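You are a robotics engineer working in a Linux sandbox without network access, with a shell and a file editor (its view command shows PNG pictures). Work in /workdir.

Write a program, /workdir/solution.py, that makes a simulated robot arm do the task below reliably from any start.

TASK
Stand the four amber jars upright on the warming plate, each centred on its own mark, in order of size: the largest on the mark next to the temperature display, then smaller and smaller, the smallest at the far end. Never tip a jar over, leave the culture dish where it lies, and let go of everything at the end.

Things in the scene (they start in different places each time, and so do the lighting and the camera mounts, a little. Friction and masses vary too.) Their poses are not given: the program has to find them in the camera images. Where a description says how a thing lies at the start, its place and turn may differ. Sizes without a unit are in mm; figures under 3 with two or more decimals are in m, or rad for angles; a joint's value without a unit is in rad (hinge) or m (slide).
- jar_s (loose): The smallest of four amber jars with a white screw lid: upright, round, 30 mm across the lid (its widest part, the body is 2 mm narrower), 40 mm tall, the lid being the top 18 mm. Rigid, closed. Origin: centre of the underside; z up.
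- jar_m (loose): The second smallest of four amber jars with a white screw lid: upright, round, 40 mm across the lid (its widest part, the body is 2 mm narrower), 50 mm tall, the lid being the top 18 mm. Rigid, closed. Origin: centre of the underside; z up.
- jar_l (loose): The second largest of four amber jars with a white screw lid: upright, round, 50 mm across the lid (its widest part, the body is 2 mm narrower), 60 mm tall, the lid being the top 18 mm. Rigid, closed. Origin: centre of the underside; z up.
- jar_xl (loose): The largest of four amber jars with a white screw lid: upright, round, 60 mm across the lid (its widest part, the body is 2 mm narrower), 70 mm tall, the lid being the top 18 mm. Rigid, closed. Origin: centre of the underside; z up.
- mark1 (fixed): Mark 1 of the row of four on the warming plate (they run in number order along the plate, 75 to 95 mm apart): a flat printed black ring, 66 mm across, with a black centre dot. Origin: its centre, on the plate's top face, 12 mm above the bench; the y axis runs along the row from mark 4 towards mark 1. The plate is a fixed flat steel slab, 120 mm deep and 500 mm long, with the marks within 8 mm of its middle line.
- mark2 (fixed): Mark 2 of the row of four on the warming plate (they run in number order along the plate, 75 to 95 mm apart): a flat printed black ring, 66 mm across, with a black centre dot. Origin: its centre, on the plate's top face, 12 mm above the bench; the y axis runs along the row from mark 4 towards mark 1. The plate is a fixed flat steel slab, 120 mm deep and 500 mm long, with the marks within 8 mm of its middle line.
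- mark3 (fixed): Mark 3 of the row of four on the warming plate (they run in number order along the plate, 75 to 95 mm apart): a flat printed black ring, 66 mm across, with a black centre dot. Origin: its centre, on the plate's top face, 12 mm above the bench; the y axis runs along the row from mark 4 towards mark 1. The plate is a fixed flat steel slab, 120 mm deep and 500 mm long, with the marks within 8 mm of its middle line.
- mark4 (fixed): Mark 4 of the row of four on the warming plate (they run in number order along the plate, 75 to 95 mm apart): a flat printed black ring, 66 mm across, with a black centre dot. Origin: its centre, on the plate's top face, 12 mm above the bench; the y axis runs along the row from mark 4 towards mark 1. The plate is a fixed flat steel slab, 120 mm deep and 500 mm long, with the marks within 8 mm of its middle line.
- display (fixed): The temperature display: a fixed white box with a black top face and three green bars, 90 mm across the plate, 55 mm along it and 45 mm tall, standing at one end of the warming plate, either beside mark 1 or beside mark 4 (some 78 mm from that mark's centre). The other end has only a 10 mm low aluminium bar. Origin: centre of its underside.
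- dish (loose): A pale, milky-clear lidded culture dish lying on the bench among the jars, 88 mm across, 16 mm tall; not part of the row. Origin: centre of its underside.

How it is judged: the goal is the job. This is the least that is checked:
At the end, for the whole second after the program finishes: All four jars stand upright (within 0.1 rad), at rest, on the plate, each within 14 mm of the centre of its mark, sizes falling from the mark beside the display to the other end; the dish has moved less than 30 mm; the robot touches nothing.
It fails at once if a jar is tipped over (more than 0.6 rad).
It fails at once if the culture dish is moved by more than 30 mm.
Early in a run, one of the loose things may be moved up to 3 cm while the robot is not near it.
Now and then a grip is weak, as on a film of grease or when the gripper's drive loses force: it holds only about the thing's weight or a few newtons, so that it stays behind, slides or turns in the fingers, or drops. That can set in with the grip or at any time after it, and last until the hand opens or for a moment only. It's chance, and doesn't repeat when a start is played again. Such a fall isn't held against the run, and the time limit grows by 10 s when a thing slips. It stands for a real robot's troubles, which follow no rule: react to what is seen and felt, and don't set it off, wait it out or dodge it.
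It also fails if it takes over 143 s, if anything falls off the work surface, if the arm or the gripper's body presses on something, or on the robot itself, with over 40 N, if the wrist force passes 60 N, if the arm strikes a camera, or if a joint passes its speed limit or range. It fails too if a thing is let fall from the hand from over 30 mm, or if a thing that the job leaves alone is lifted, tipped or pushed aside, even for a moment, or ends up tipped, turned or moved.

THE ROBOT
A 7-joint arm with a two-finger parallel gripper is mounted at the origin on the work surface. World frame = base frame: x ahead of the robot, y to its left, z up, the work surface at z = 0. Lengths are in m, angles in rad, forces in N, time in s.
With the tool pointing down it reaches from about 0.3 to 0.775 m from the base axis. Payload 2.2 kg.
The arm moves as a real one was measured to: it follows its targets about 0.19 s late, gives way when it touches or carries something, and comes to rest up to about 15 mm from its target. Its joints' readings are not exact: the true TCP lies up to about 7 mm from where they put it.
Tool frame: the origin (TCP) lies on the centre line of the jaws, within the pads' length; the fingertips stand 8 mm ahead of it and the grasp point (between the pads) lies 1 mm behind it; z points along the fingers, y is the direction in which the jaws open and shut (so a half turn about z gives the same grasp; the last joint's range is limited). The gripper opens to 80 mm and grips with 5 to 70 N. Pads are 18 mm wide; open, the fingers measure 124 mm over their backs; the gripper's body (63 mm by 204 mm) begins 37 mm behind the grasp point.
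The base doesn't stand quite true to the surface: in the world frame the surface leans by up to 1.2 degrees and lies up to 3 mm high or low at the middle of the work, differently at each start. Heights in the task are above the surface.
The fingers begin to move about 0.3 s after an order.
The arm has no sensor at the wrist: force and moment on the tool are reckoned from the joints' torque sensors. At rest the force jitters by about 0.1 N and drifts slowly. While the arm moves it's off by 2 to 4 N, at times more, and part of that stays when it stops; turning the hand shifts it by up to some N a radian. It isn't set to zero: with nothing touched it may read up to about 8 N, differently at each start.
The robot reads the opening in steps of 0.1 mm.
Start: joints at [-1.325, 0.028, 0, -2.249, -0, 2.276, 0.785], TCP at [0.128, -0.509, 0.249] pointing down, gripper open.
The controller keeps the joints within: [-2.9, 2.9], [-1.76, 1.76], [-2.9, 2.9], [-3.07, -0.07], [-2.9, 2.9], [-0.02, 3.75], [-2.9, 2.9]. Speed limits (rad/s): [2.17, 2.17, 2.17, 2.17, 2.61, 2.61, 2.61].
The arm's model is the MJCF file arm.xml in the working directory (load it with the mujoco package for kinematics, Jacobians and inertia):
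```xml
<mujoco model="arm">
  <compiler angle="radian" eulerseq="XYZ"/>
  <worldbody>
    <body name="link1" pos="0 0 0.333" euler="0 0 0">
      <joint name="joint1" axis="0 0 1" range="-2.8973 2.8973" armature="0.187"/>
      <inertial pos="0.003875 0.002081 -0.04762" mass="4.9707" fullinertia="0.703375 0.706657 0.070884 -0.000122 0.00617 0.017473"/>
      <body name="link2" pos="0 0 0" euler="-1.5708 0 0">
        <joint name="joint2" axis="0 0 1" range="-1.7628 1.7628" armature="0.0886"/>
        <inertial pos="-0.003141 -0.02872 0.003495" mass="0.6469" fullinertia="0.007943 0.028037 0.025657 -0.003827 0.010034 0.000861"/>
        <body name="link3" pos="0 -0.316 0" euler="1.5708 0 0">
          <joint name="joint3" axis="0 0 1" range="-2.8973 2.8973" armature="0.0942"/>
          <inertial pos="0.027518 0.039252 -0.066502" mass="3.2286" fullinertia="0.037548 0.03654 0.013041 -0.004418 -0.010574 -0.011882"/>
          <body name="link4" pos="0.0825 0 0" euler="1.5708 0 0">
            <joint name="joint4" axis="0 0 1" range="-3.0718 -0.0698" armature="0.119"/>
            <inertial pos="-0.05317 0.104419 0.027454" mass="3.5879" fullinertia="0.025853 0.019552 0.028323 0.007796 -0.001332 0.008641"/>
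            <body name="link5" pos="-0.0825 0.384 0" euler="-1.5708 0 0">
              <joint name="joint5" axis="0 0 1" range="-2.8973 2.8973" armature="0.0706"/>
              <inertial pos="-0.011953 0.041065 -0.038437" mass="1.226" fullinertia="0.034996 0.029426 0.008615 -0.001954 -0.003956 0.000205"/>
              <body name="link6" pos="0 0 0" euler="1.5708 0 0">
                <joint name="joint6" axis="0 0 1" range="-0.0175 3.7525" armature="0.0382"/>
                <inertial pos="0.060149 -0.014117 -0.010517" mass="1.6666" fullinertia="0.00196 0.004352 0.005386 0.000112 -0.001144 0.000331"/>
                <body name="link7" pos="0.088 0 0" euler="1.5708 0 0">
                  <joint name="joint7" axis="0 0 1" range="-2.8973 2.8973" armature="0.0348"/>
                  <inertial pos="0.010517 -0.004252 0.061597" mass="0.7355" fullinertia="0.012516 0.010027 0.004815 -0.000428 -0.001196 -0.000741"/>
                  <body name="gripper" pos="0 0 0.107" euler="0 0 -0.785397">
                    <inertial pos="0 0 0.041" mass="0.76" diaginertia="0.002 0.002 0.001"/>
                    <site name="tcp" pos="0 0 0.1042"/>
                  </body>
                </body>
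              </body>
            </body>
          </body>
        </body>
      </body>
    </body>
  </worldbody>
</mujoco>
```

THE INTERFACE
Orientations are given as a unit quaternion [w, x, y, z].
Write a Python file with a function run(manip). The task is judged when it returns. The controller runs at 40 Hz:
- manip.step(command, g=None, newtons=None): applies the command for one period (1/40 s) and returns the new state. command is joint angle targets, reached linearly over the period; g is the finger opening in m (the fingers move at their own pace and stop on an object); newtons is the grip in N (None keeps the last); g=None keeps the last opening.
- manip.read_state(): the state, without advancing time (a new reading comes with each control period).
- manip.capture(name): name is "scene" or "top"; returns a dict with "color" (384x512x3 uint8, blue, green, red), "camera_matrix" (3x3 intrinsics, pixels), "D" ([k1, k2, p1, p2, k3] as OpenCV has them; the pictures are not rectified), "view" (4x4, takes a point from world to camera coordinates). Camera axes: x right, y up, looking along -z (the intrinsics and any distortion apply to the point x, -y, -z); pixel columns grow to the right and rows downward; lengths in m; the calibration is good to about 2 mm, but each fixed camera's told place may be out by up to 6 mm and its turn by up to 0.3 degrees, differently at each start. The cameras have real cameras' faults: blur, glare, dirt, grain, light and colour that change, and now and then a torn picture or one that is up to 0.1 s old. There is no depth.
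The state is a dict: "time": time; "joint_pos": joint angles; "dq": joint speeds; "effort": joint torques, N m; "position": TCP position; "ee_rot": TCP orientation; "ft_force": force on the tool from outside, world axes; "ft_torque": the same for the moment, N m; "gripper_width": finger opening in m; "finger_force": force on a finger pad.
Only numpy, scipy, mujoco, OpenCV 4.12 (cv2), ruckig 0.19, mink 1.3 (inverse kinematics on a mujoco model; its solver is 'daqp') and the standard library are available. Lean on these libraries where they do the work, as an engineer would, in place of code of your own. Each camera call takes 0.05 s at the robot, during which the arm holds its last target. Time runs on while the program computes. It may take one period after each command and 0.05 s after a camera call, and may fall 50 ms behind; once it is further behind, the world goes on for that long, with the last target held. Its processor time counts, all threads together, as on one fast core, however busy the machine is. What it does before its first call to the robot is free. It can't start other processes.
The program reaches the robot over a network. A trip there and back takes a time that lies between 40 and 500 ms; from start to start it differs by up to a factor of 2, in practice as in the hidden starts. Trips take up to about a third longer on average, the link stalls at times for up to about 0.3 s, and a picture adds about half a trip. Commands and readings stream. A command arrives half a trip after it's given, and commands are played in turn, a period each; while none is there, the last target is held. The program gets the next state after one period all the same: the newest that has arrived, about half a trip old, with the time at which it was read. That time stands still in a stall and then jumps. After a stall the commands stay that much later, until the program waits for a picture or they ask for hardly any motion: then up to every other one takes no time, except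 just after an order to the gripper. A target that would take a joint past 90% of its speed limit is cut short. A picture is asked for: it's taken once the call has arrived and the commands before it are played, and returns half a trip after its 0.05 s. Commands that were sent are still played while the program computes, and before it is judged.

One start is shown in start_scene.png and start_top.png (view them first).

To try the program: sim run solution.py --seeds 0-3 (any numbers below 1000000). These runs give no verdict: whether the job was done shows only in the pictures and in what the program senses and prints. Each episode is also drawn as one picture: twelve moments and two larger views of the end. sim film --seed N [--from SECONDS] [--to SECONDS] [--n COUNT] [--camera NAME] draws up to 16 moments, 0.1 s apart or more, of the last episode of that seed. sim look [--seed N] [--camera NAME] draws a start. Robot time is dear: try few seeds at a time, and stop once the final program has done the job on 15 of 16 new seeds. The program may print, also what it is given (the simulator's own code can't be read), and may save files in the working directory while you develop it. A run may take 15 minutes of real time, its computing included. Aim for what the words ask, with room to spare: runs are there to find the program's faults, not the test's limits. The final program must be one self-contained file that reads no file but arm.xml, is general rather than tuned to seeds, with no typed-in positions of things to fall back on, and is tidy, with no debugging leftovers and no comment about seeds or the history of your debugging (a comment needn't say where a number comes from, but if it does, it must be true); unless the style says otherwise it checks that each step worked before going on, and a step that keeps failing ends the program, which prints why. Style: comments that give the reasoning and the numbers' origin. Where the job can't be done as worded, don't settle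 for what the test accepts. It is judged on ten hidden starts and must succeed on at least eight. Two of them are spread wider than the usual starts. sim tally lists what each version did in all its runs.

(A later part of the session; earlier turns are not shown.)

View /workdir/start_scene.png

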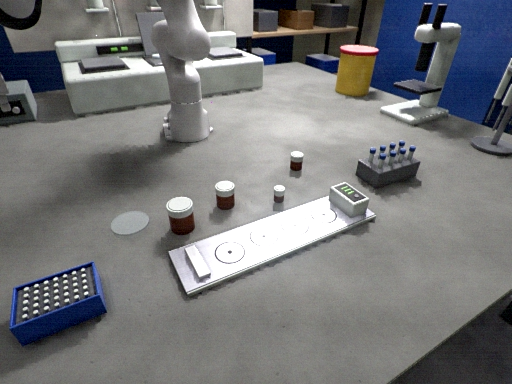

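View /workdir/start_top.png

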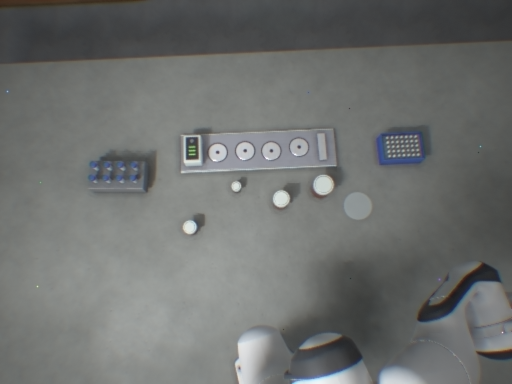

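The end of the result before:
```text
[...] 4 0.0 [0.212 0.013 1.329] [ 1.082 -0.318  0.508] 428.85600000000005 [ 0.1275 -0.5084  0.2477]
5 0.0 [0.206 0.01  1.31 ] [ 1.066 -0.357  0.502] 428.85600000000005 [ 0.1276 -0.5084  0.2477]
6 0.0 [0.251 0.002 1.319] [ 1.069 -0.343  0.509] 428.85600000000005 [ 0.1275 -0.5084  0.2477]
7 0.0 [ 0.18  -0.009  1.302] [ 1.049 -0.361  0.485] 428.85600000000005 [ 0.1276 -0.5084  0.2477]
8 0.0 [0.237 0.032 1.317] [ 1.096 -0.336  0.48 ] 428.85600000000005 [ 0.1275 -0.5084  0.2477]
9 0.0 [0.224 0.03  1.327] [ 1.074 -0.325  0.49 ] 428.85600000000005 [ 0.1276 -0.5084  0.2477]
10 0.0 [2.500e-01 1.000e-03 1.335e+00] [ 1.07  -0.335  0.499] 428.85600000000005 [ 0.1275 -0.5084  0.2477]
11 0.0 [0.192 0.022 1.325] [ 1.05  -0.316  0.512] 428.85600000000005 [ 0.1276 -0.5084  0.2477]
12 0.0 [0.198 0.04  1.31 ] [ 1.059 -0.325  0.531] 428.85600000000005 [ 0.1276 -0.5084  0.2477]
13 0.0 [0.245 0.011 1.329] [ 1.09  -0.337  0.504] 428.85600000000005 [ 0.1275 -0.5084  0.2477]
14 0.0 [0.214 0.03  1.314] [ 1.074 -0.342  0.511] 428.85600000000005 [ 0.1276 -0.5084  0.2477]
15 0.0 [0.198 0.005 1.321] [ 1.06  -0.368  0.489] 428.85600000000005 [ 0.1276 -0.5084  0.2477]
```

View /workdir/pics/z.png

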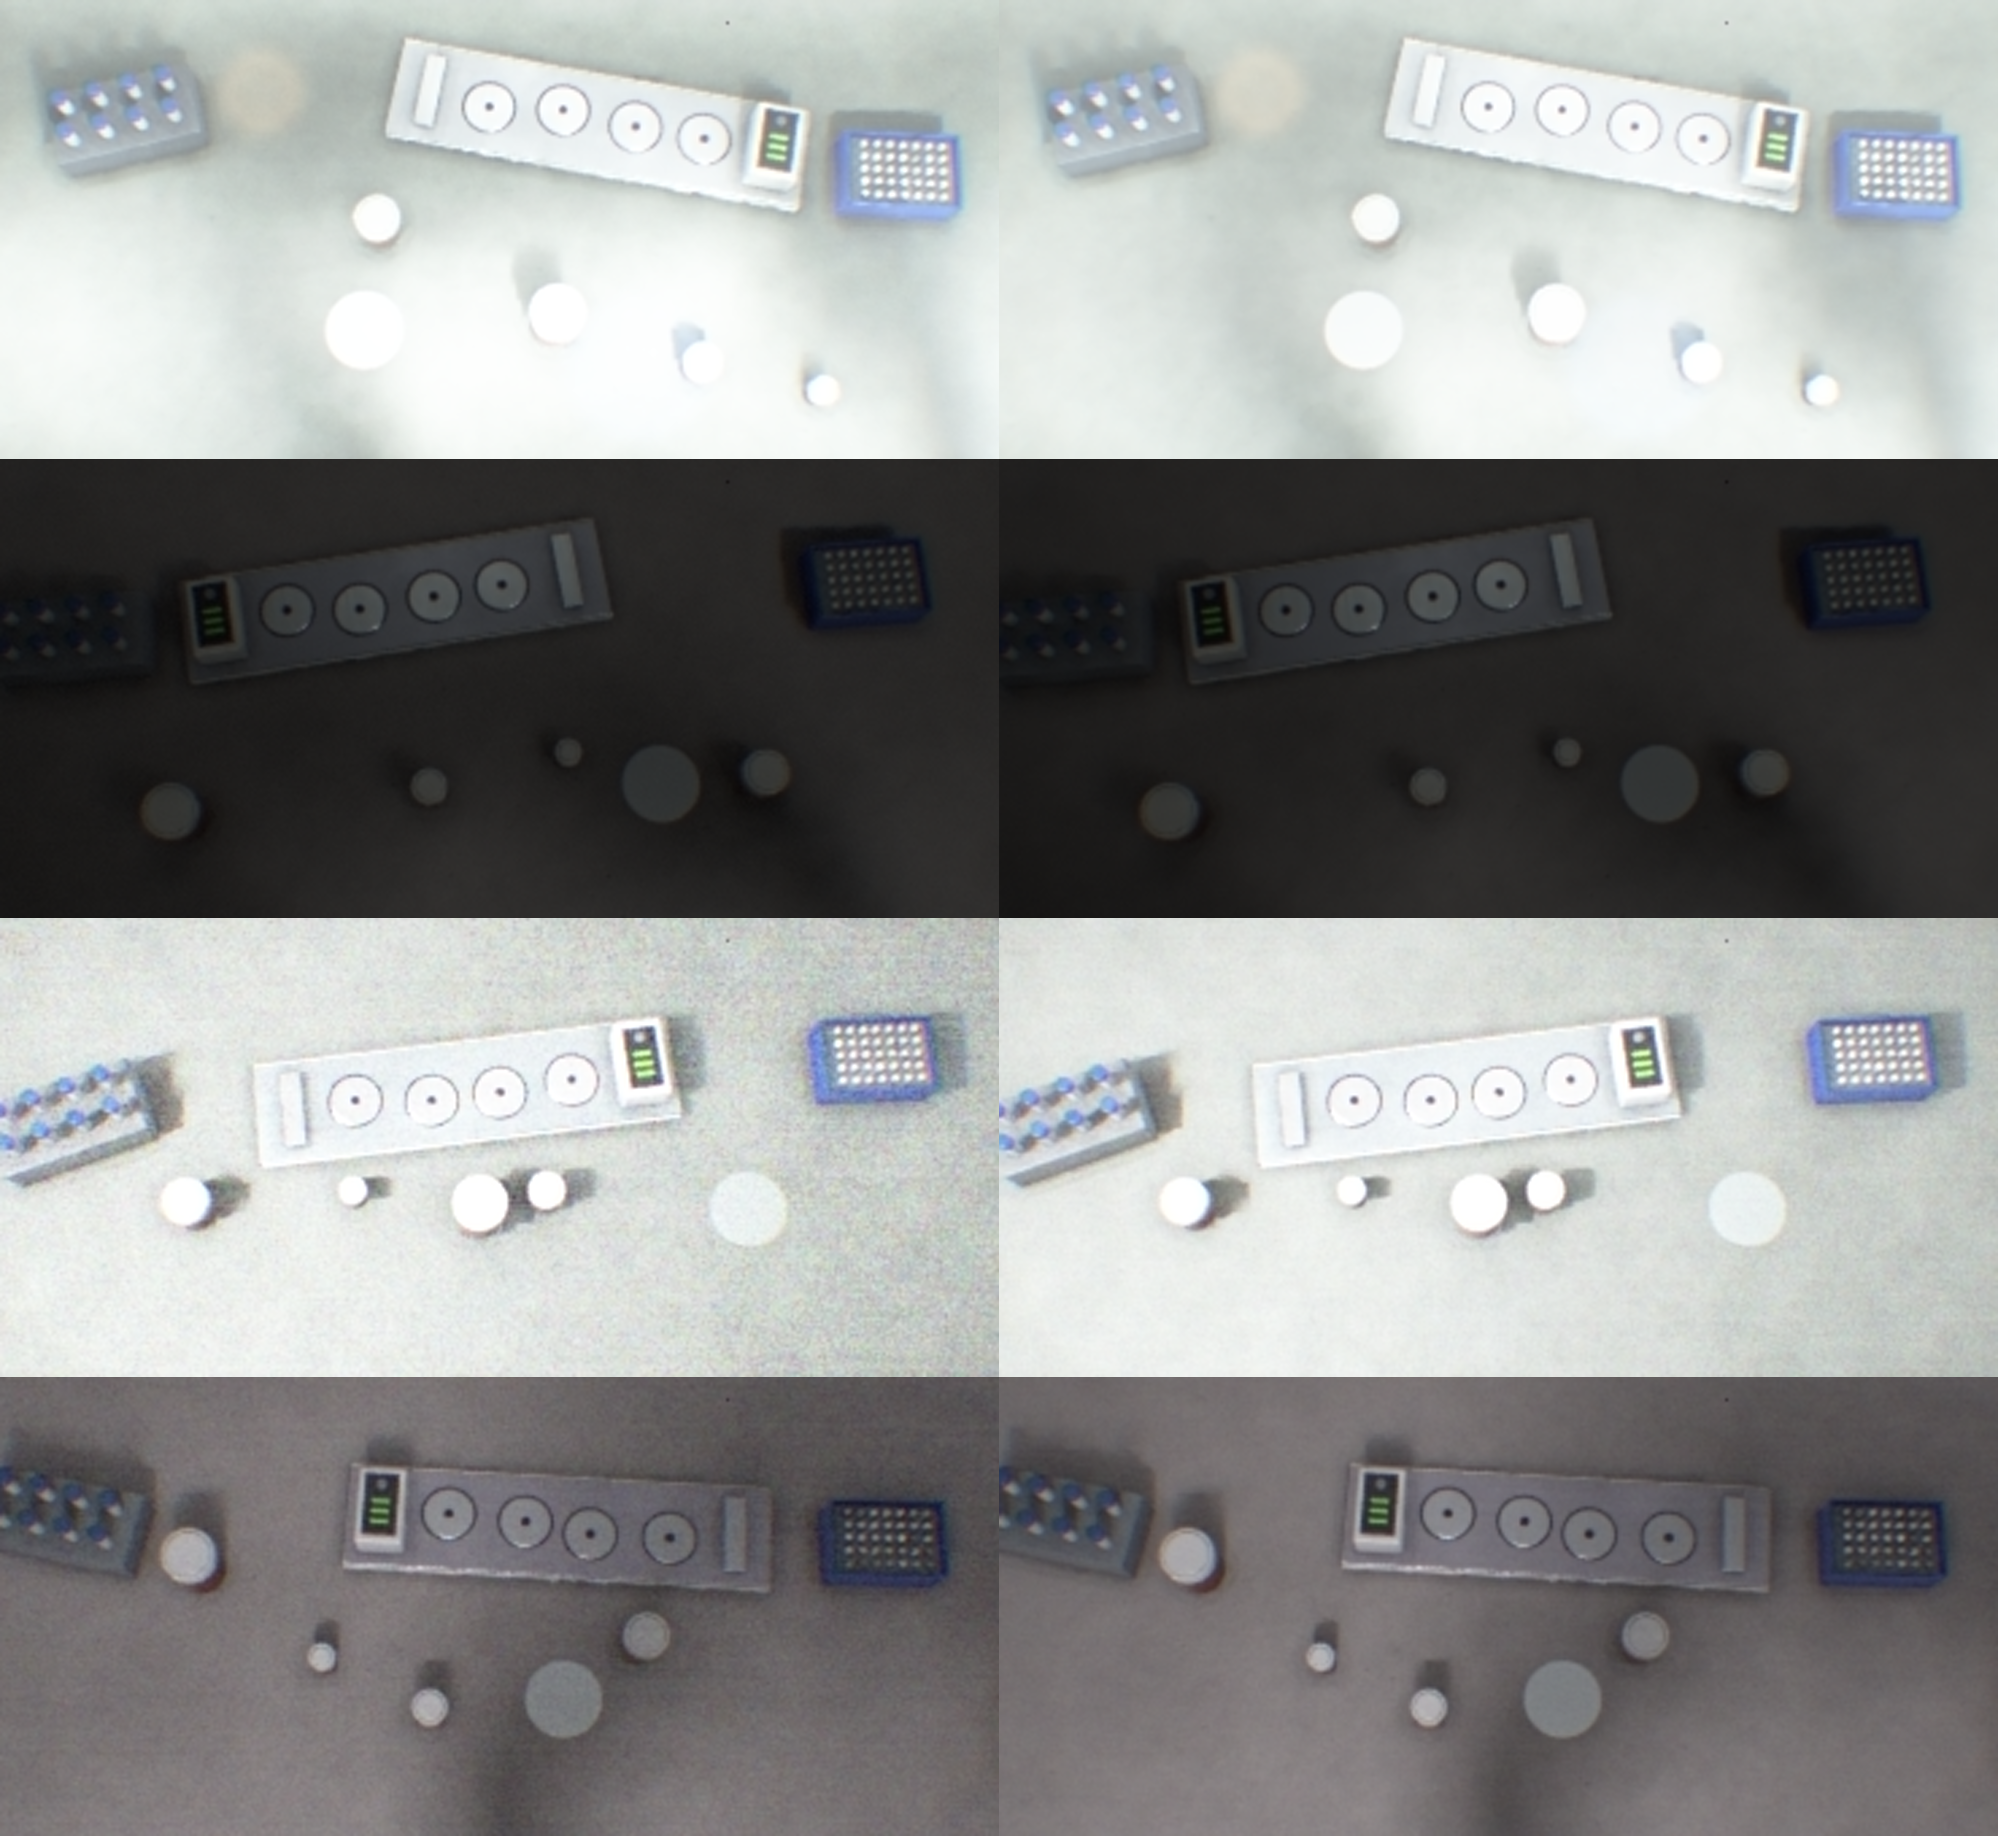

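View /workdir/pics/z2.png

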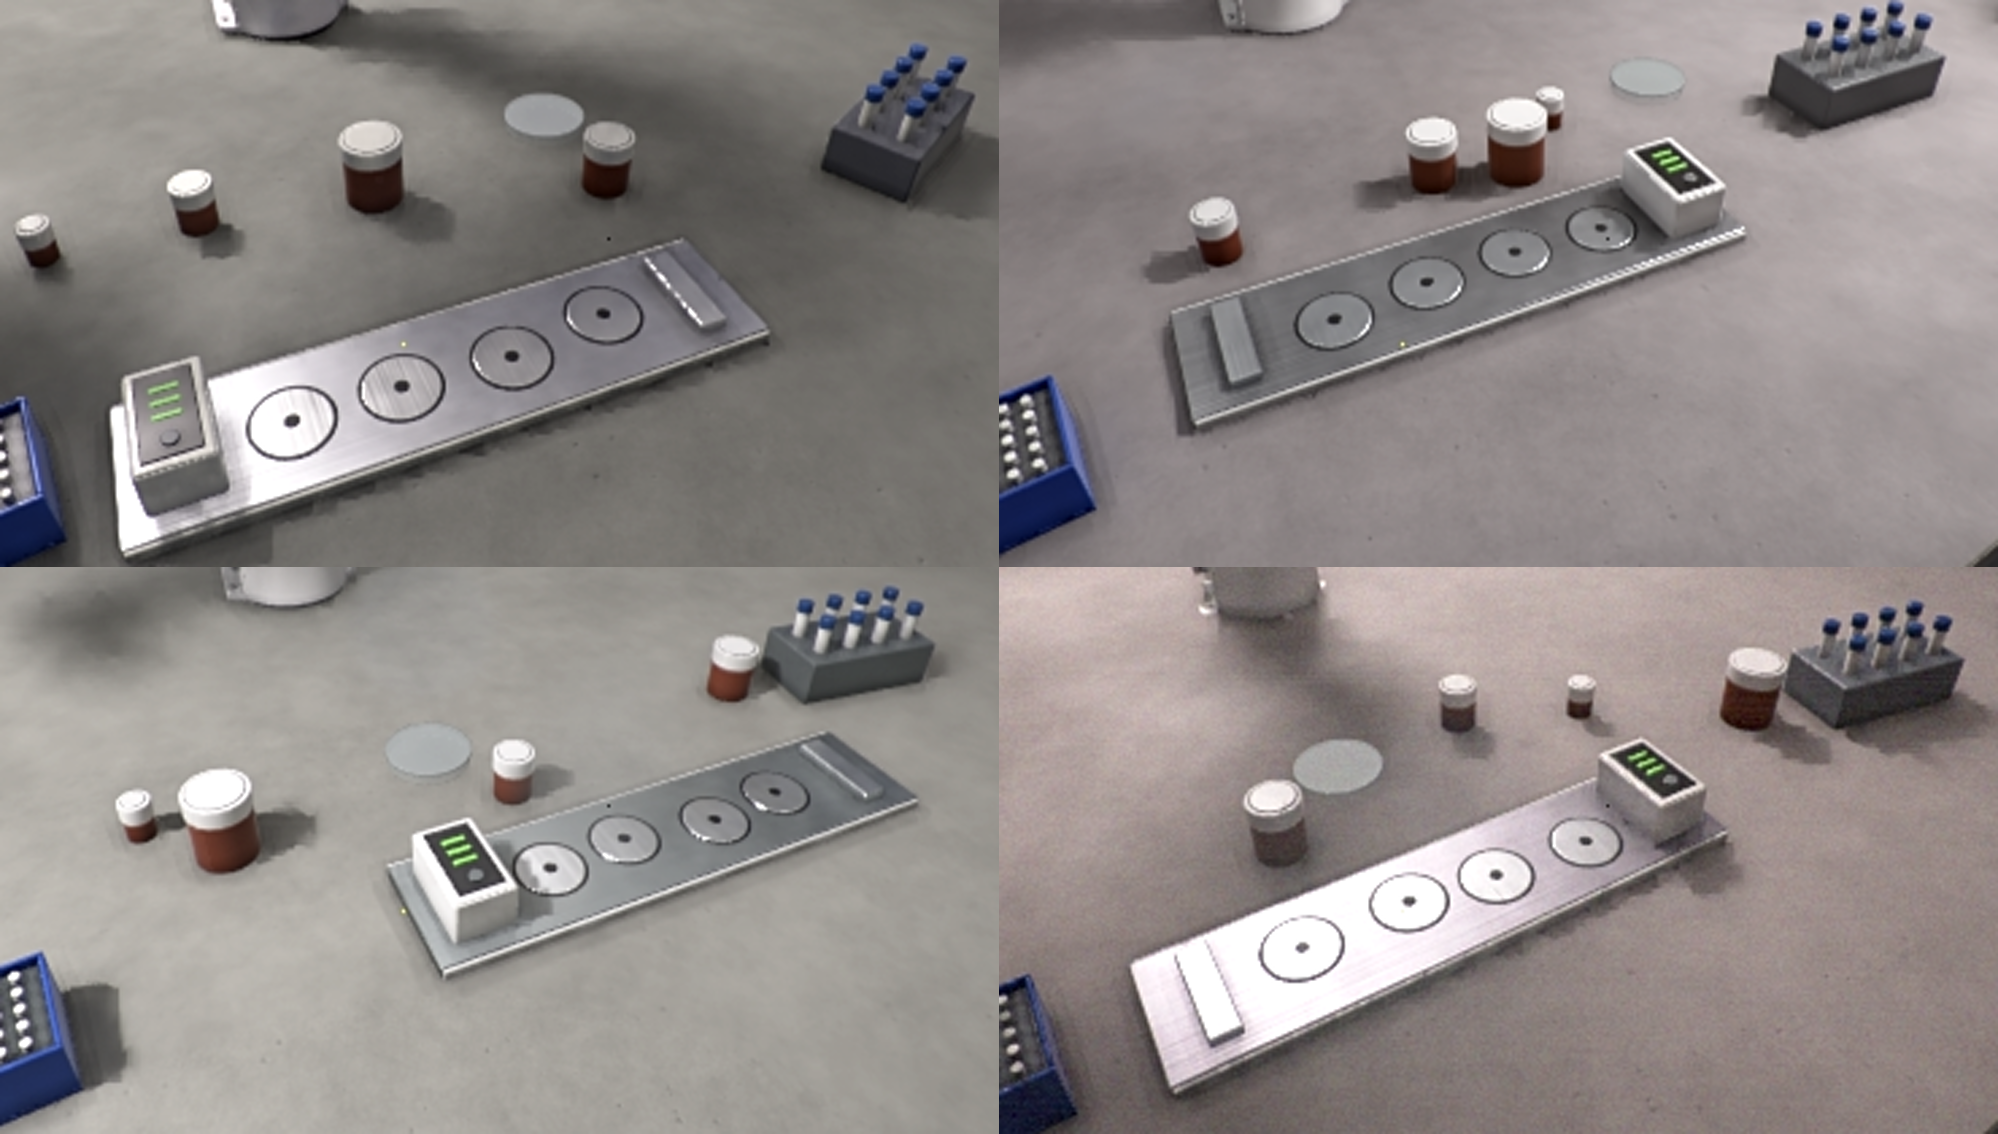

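```bash
cd /workdir; cat > exp1.py <<'E'
import pickle, time, numpy as np, mujoco, mink
from scipy.spatial.transform import Rotation as R
m=mujoco.MjModel.from_xml_path('arm.xml')
cfg=mink.Configuration(m)
ft=mink.FrameTask('tcp','site',1.0,0.5,lm_damping=1e-4)
pt=mink.PostureTask(m,cost=np.array([0,0,.05,0,0,0,0]))
pt.set_target(np.zeros(7))
def rot(yaw): return R.from_euler('z',yaw).as_matrix()@np.diag([1,-1,-1.])
def ik(p,yaw,q,n=3):
    cfg.update(q); ft.set_target(mink.SE3.from_rotation_and_translation(mink.SO3.from_matrix(rot(yaw)),np.array(p)))
    for _ in range(n): cfg.integrate_inplace(mink.solve_ik(cfg,[ft,pt],1.0,'daqp',1e-6),1.0)
    return cfg.q.copy()
def run(manip):
    s=manip.read_state(); q=s['joint_pos'].copy(); p=s['position'].copy()
    M=R.from_quat(s['ee_rot'],scalar_first=True).as_matrix(); yaw=np.arctan2(M[1,0],M[0,0])
    log=[];pics=[]
    def go(p1,y1,T,g=None,hold=1.0):
        nonlocal q,p,yaw,s
        n=int(T*40);p1=np.array(p1)
        for i in range(1,n+1+int(hold*40)):
            u=min(1,i/n);u=u**3*(10-15*u+6*u*u)
            pp=p+(p1-p)*u
            q=ik(pp,yaw+(y1-yaw)*u,q); s=manip.step(q,g); log.append((s,q.copy(),pp))
        p=p1;yaw=y1
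        print(round(s['time'],2),p1,((s['position']-p1)*1e3).round(1),((s['joint_pos']-q)*1e3).round(1),s['ft_force'].round(1),s['gripper_width'])
    def pic():
        t=manip.read_state()['time']
        pics.append((manip.capture('scene'),manip.capture('top'),manip.read_state()))
        print('pic',manip.read_state()['time']-t)
    pic()
    go([.4,-.2,.2],0,2);pic()
    go([.4,-.0,.12],0,1.5);pic()
    go([.4,-.0,.12],0,.1,g=0.0,hold=1.5);pic()
    go([.4,-.0,.12],0,.1,g=0.04,hold=1.5);pic()
    go([.4,-.0,.12],-.5,1,g=0.08,hold=1.5);pic()
    go([.6,-.1,.13],-1.57,2);pic()
    go([.6,-.1,.13],-1.57,.1,g=0);pic()
    go([.602,-.1,.13],-1.57,.3);go([.604,-.1,.13],-1.57,.3);go([.606,-.1,.13],-1.57,.3);go([.6,-.1,.13],-1.57,.3)
    go([.5,.25,.13],0,2);pic()
    go([.35,.0,.10],0,2);pic()
    go([.35,.0,.025],0,1);pic()
    f0=s['ft_force'][2]
    for i in range(100):
        p=p-[0,0,.0005]; q=ik(p,yaw,q); s=manip.step(q); log.append((s,q.copy(),p))
        if s['ft_force'][2]-f0>8: break
    go(p,0,.1);pic()
    go([.35,.0,.10],0,1)
    pickle.dump((log,pics),open('/workdir/data/e1.pkl','wb'))
E
sim run exp1.py --seeds 0; cat > p1.py <<'E'
import pickle,cv2,numpy as np
log,pics=pickle.load(open('data/e1.pkl','rb'))
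ims=[cv2.resize(p[0]['color'][20:280,100:400],None,fx=2.2,fy=2.2,interpolation=cv2.INTER_CUBIC) for p in pics[2:11]]
cv2.imwrite('pics/z.png',np.vstack([np.hstack(ims[i:i+3]) for i in range(0,9,3)]))
ims=[p[1]['color'] for p in pics[2:11]]
cv2.imwrite('pics/z2.png',np.vstack([np.hstack(ims[i:i+3]) for i in range(0,9,3)]))
E
python p1.py; python -c "import matplotlib"
```

View /workdir/pics/z.png

View /workdir/pics/z2.png

```text
seed 0: ran (37.18 s)
  peaks (forces smoothed over 0.04 s; joint_speed as a share of its limit): {'wrist_N': 13.09, 'joint_speed': 0.4}
  printed:
    pic 0.2333
    3.23 [ 0.4 -0.2  0.2] [-4.7  4.7 -1.7] [ -5.   -7.9  10.2 -10.6   0.  -12.2  18.3] [-3.6  0.7 -7. ] 0.080496
    pic 0.25
    5.97 [ 0.4  -0.    0.12] [-2.3  0.7 -0.9] [ -8.5   1.5  10.2   5.1   0.  -21.8 -10. ] [-4.1 -0.7 -5.1] 0.080496
    pic 0.25
    7.83 [ 0.4  -0.    0.12] [-2.3  0.7 -0.9] [ -8.5   1.5  10.2   5.1   0.  -21.8 -10. ] [-4.  -0.6 -5.2] 0.000432
    pic 0.2582999999999993
    9.68 [ 0.4  -0.    0.12] [-2.3  0.7 -0.9] [ -8.5   1.5  10.2   5.1   0.  -21.8 -10. ] [-3.9 -0.7 -5.2] 0.040032
    pic 0.27500000000000036
    12.45 [ 0.4  -0.    0.12] [-2.2  0.7 -0.9] [ -8.5   1.5  10.2   5.1   0.  -21.8 -10. ] [-2.9  1.8 -7.2] 0.080064
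    pic 0.25
    15.7 [ 0.6  -0.1   0.13] [-3.2  3.5 -3.3] [  3.   -5.4   1.8 -22.2   0.   24.9  -8.5] [ 2.1  3.1 -6. ] 0.080064
    pic 0.2583000000000002
    17.06 [ 0.6  -0.1   0.13] [-3.2  3.5 -3.3] [  3.   -5.4   1.8 -22.2   0.   24.9  -8.5] [ 2.2  3.3 -6.1] 0.00936
    pic 0.25840000000000174
    18.62 [ 0.602 -0.1    0.13 ] [-3.5  3.2 -3. ] [  2.4  -6.7   1.8 -23.3   0.   24.7  -8.8] [ 1.8  3.9 -6.3] 0.000432
    19.93 [ 0.604 -0.1    0.13 ] [-3.6  2.9 -3. ] [  1.9  -6.8   1.8 -23.4   0.   24.8  -9.1] [ 2.6  3.8 -6.6] 0.000432
    21.22 [ 0.606 -0.1    0.13 ] [-3.6  2.6 -3. ] [  1.3  -6.8   1.8 -23.5   0.   24.8  -9.4] [ 3.6  3.  -6.8] 0.000432
    22.52 [ 0.6  -0.1   0.13] [ 2.2  2.6 -3.1] [ 3.   7.5  1.8  0.4  0.  14.9 -7.8] [ 3.8  3.4 -6.8] 0.000432
    25.52 [0.5  0.25 0.13] [-4.4  0.1 -5.5] [-3.   8.1  6.3 -0.6  0.  -9.4 17.1] [-3.3  0.2 -6.4] 0.000432
    pic 0.24159999999999826
    28.76 [0.35 0.   0.1 ] [ 0.9  3.1 -5.7] [ 10.6  28.2  -1.6  20.5   0.  -17.6  20.7] [-3.2  2.1 -5.7] 0.000432
    pic 0.31670000000000087
    31.07 [0.35  0.    0.025] [-3.8  3.  -0.7] [ 10.6  -3.4  -1.7  -1.5   0.2 -18.6  20.5] [-2.   1.1 -4.8] 0.000432
    pic 0.25
    33.58 [0.35  0.    0.002] [-4.1  3.  10.6] [ 10.5 -49.8  -1.6 -19.9  -0.3 -40.1  19.1] [-8.5  2.   7.5] 0.000432
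    pic 0.2582999999999984
    35.83 [0.35 0.   0.1 ] [ 2.6  3.2 -4.9] [10.6 25.3 -1.6  7.9  0.  20.  18.9] [-2.5  1.1 -7.3] 0.000432
seed 0 drawn, picture: /workdir/pics/film_17_0.png
1 run
Traceback (most recent call last):
  File "<string>", line 1, in <module>
    import matplotlib
ModuleNotFoundError: No module named 'matplotlib'
```

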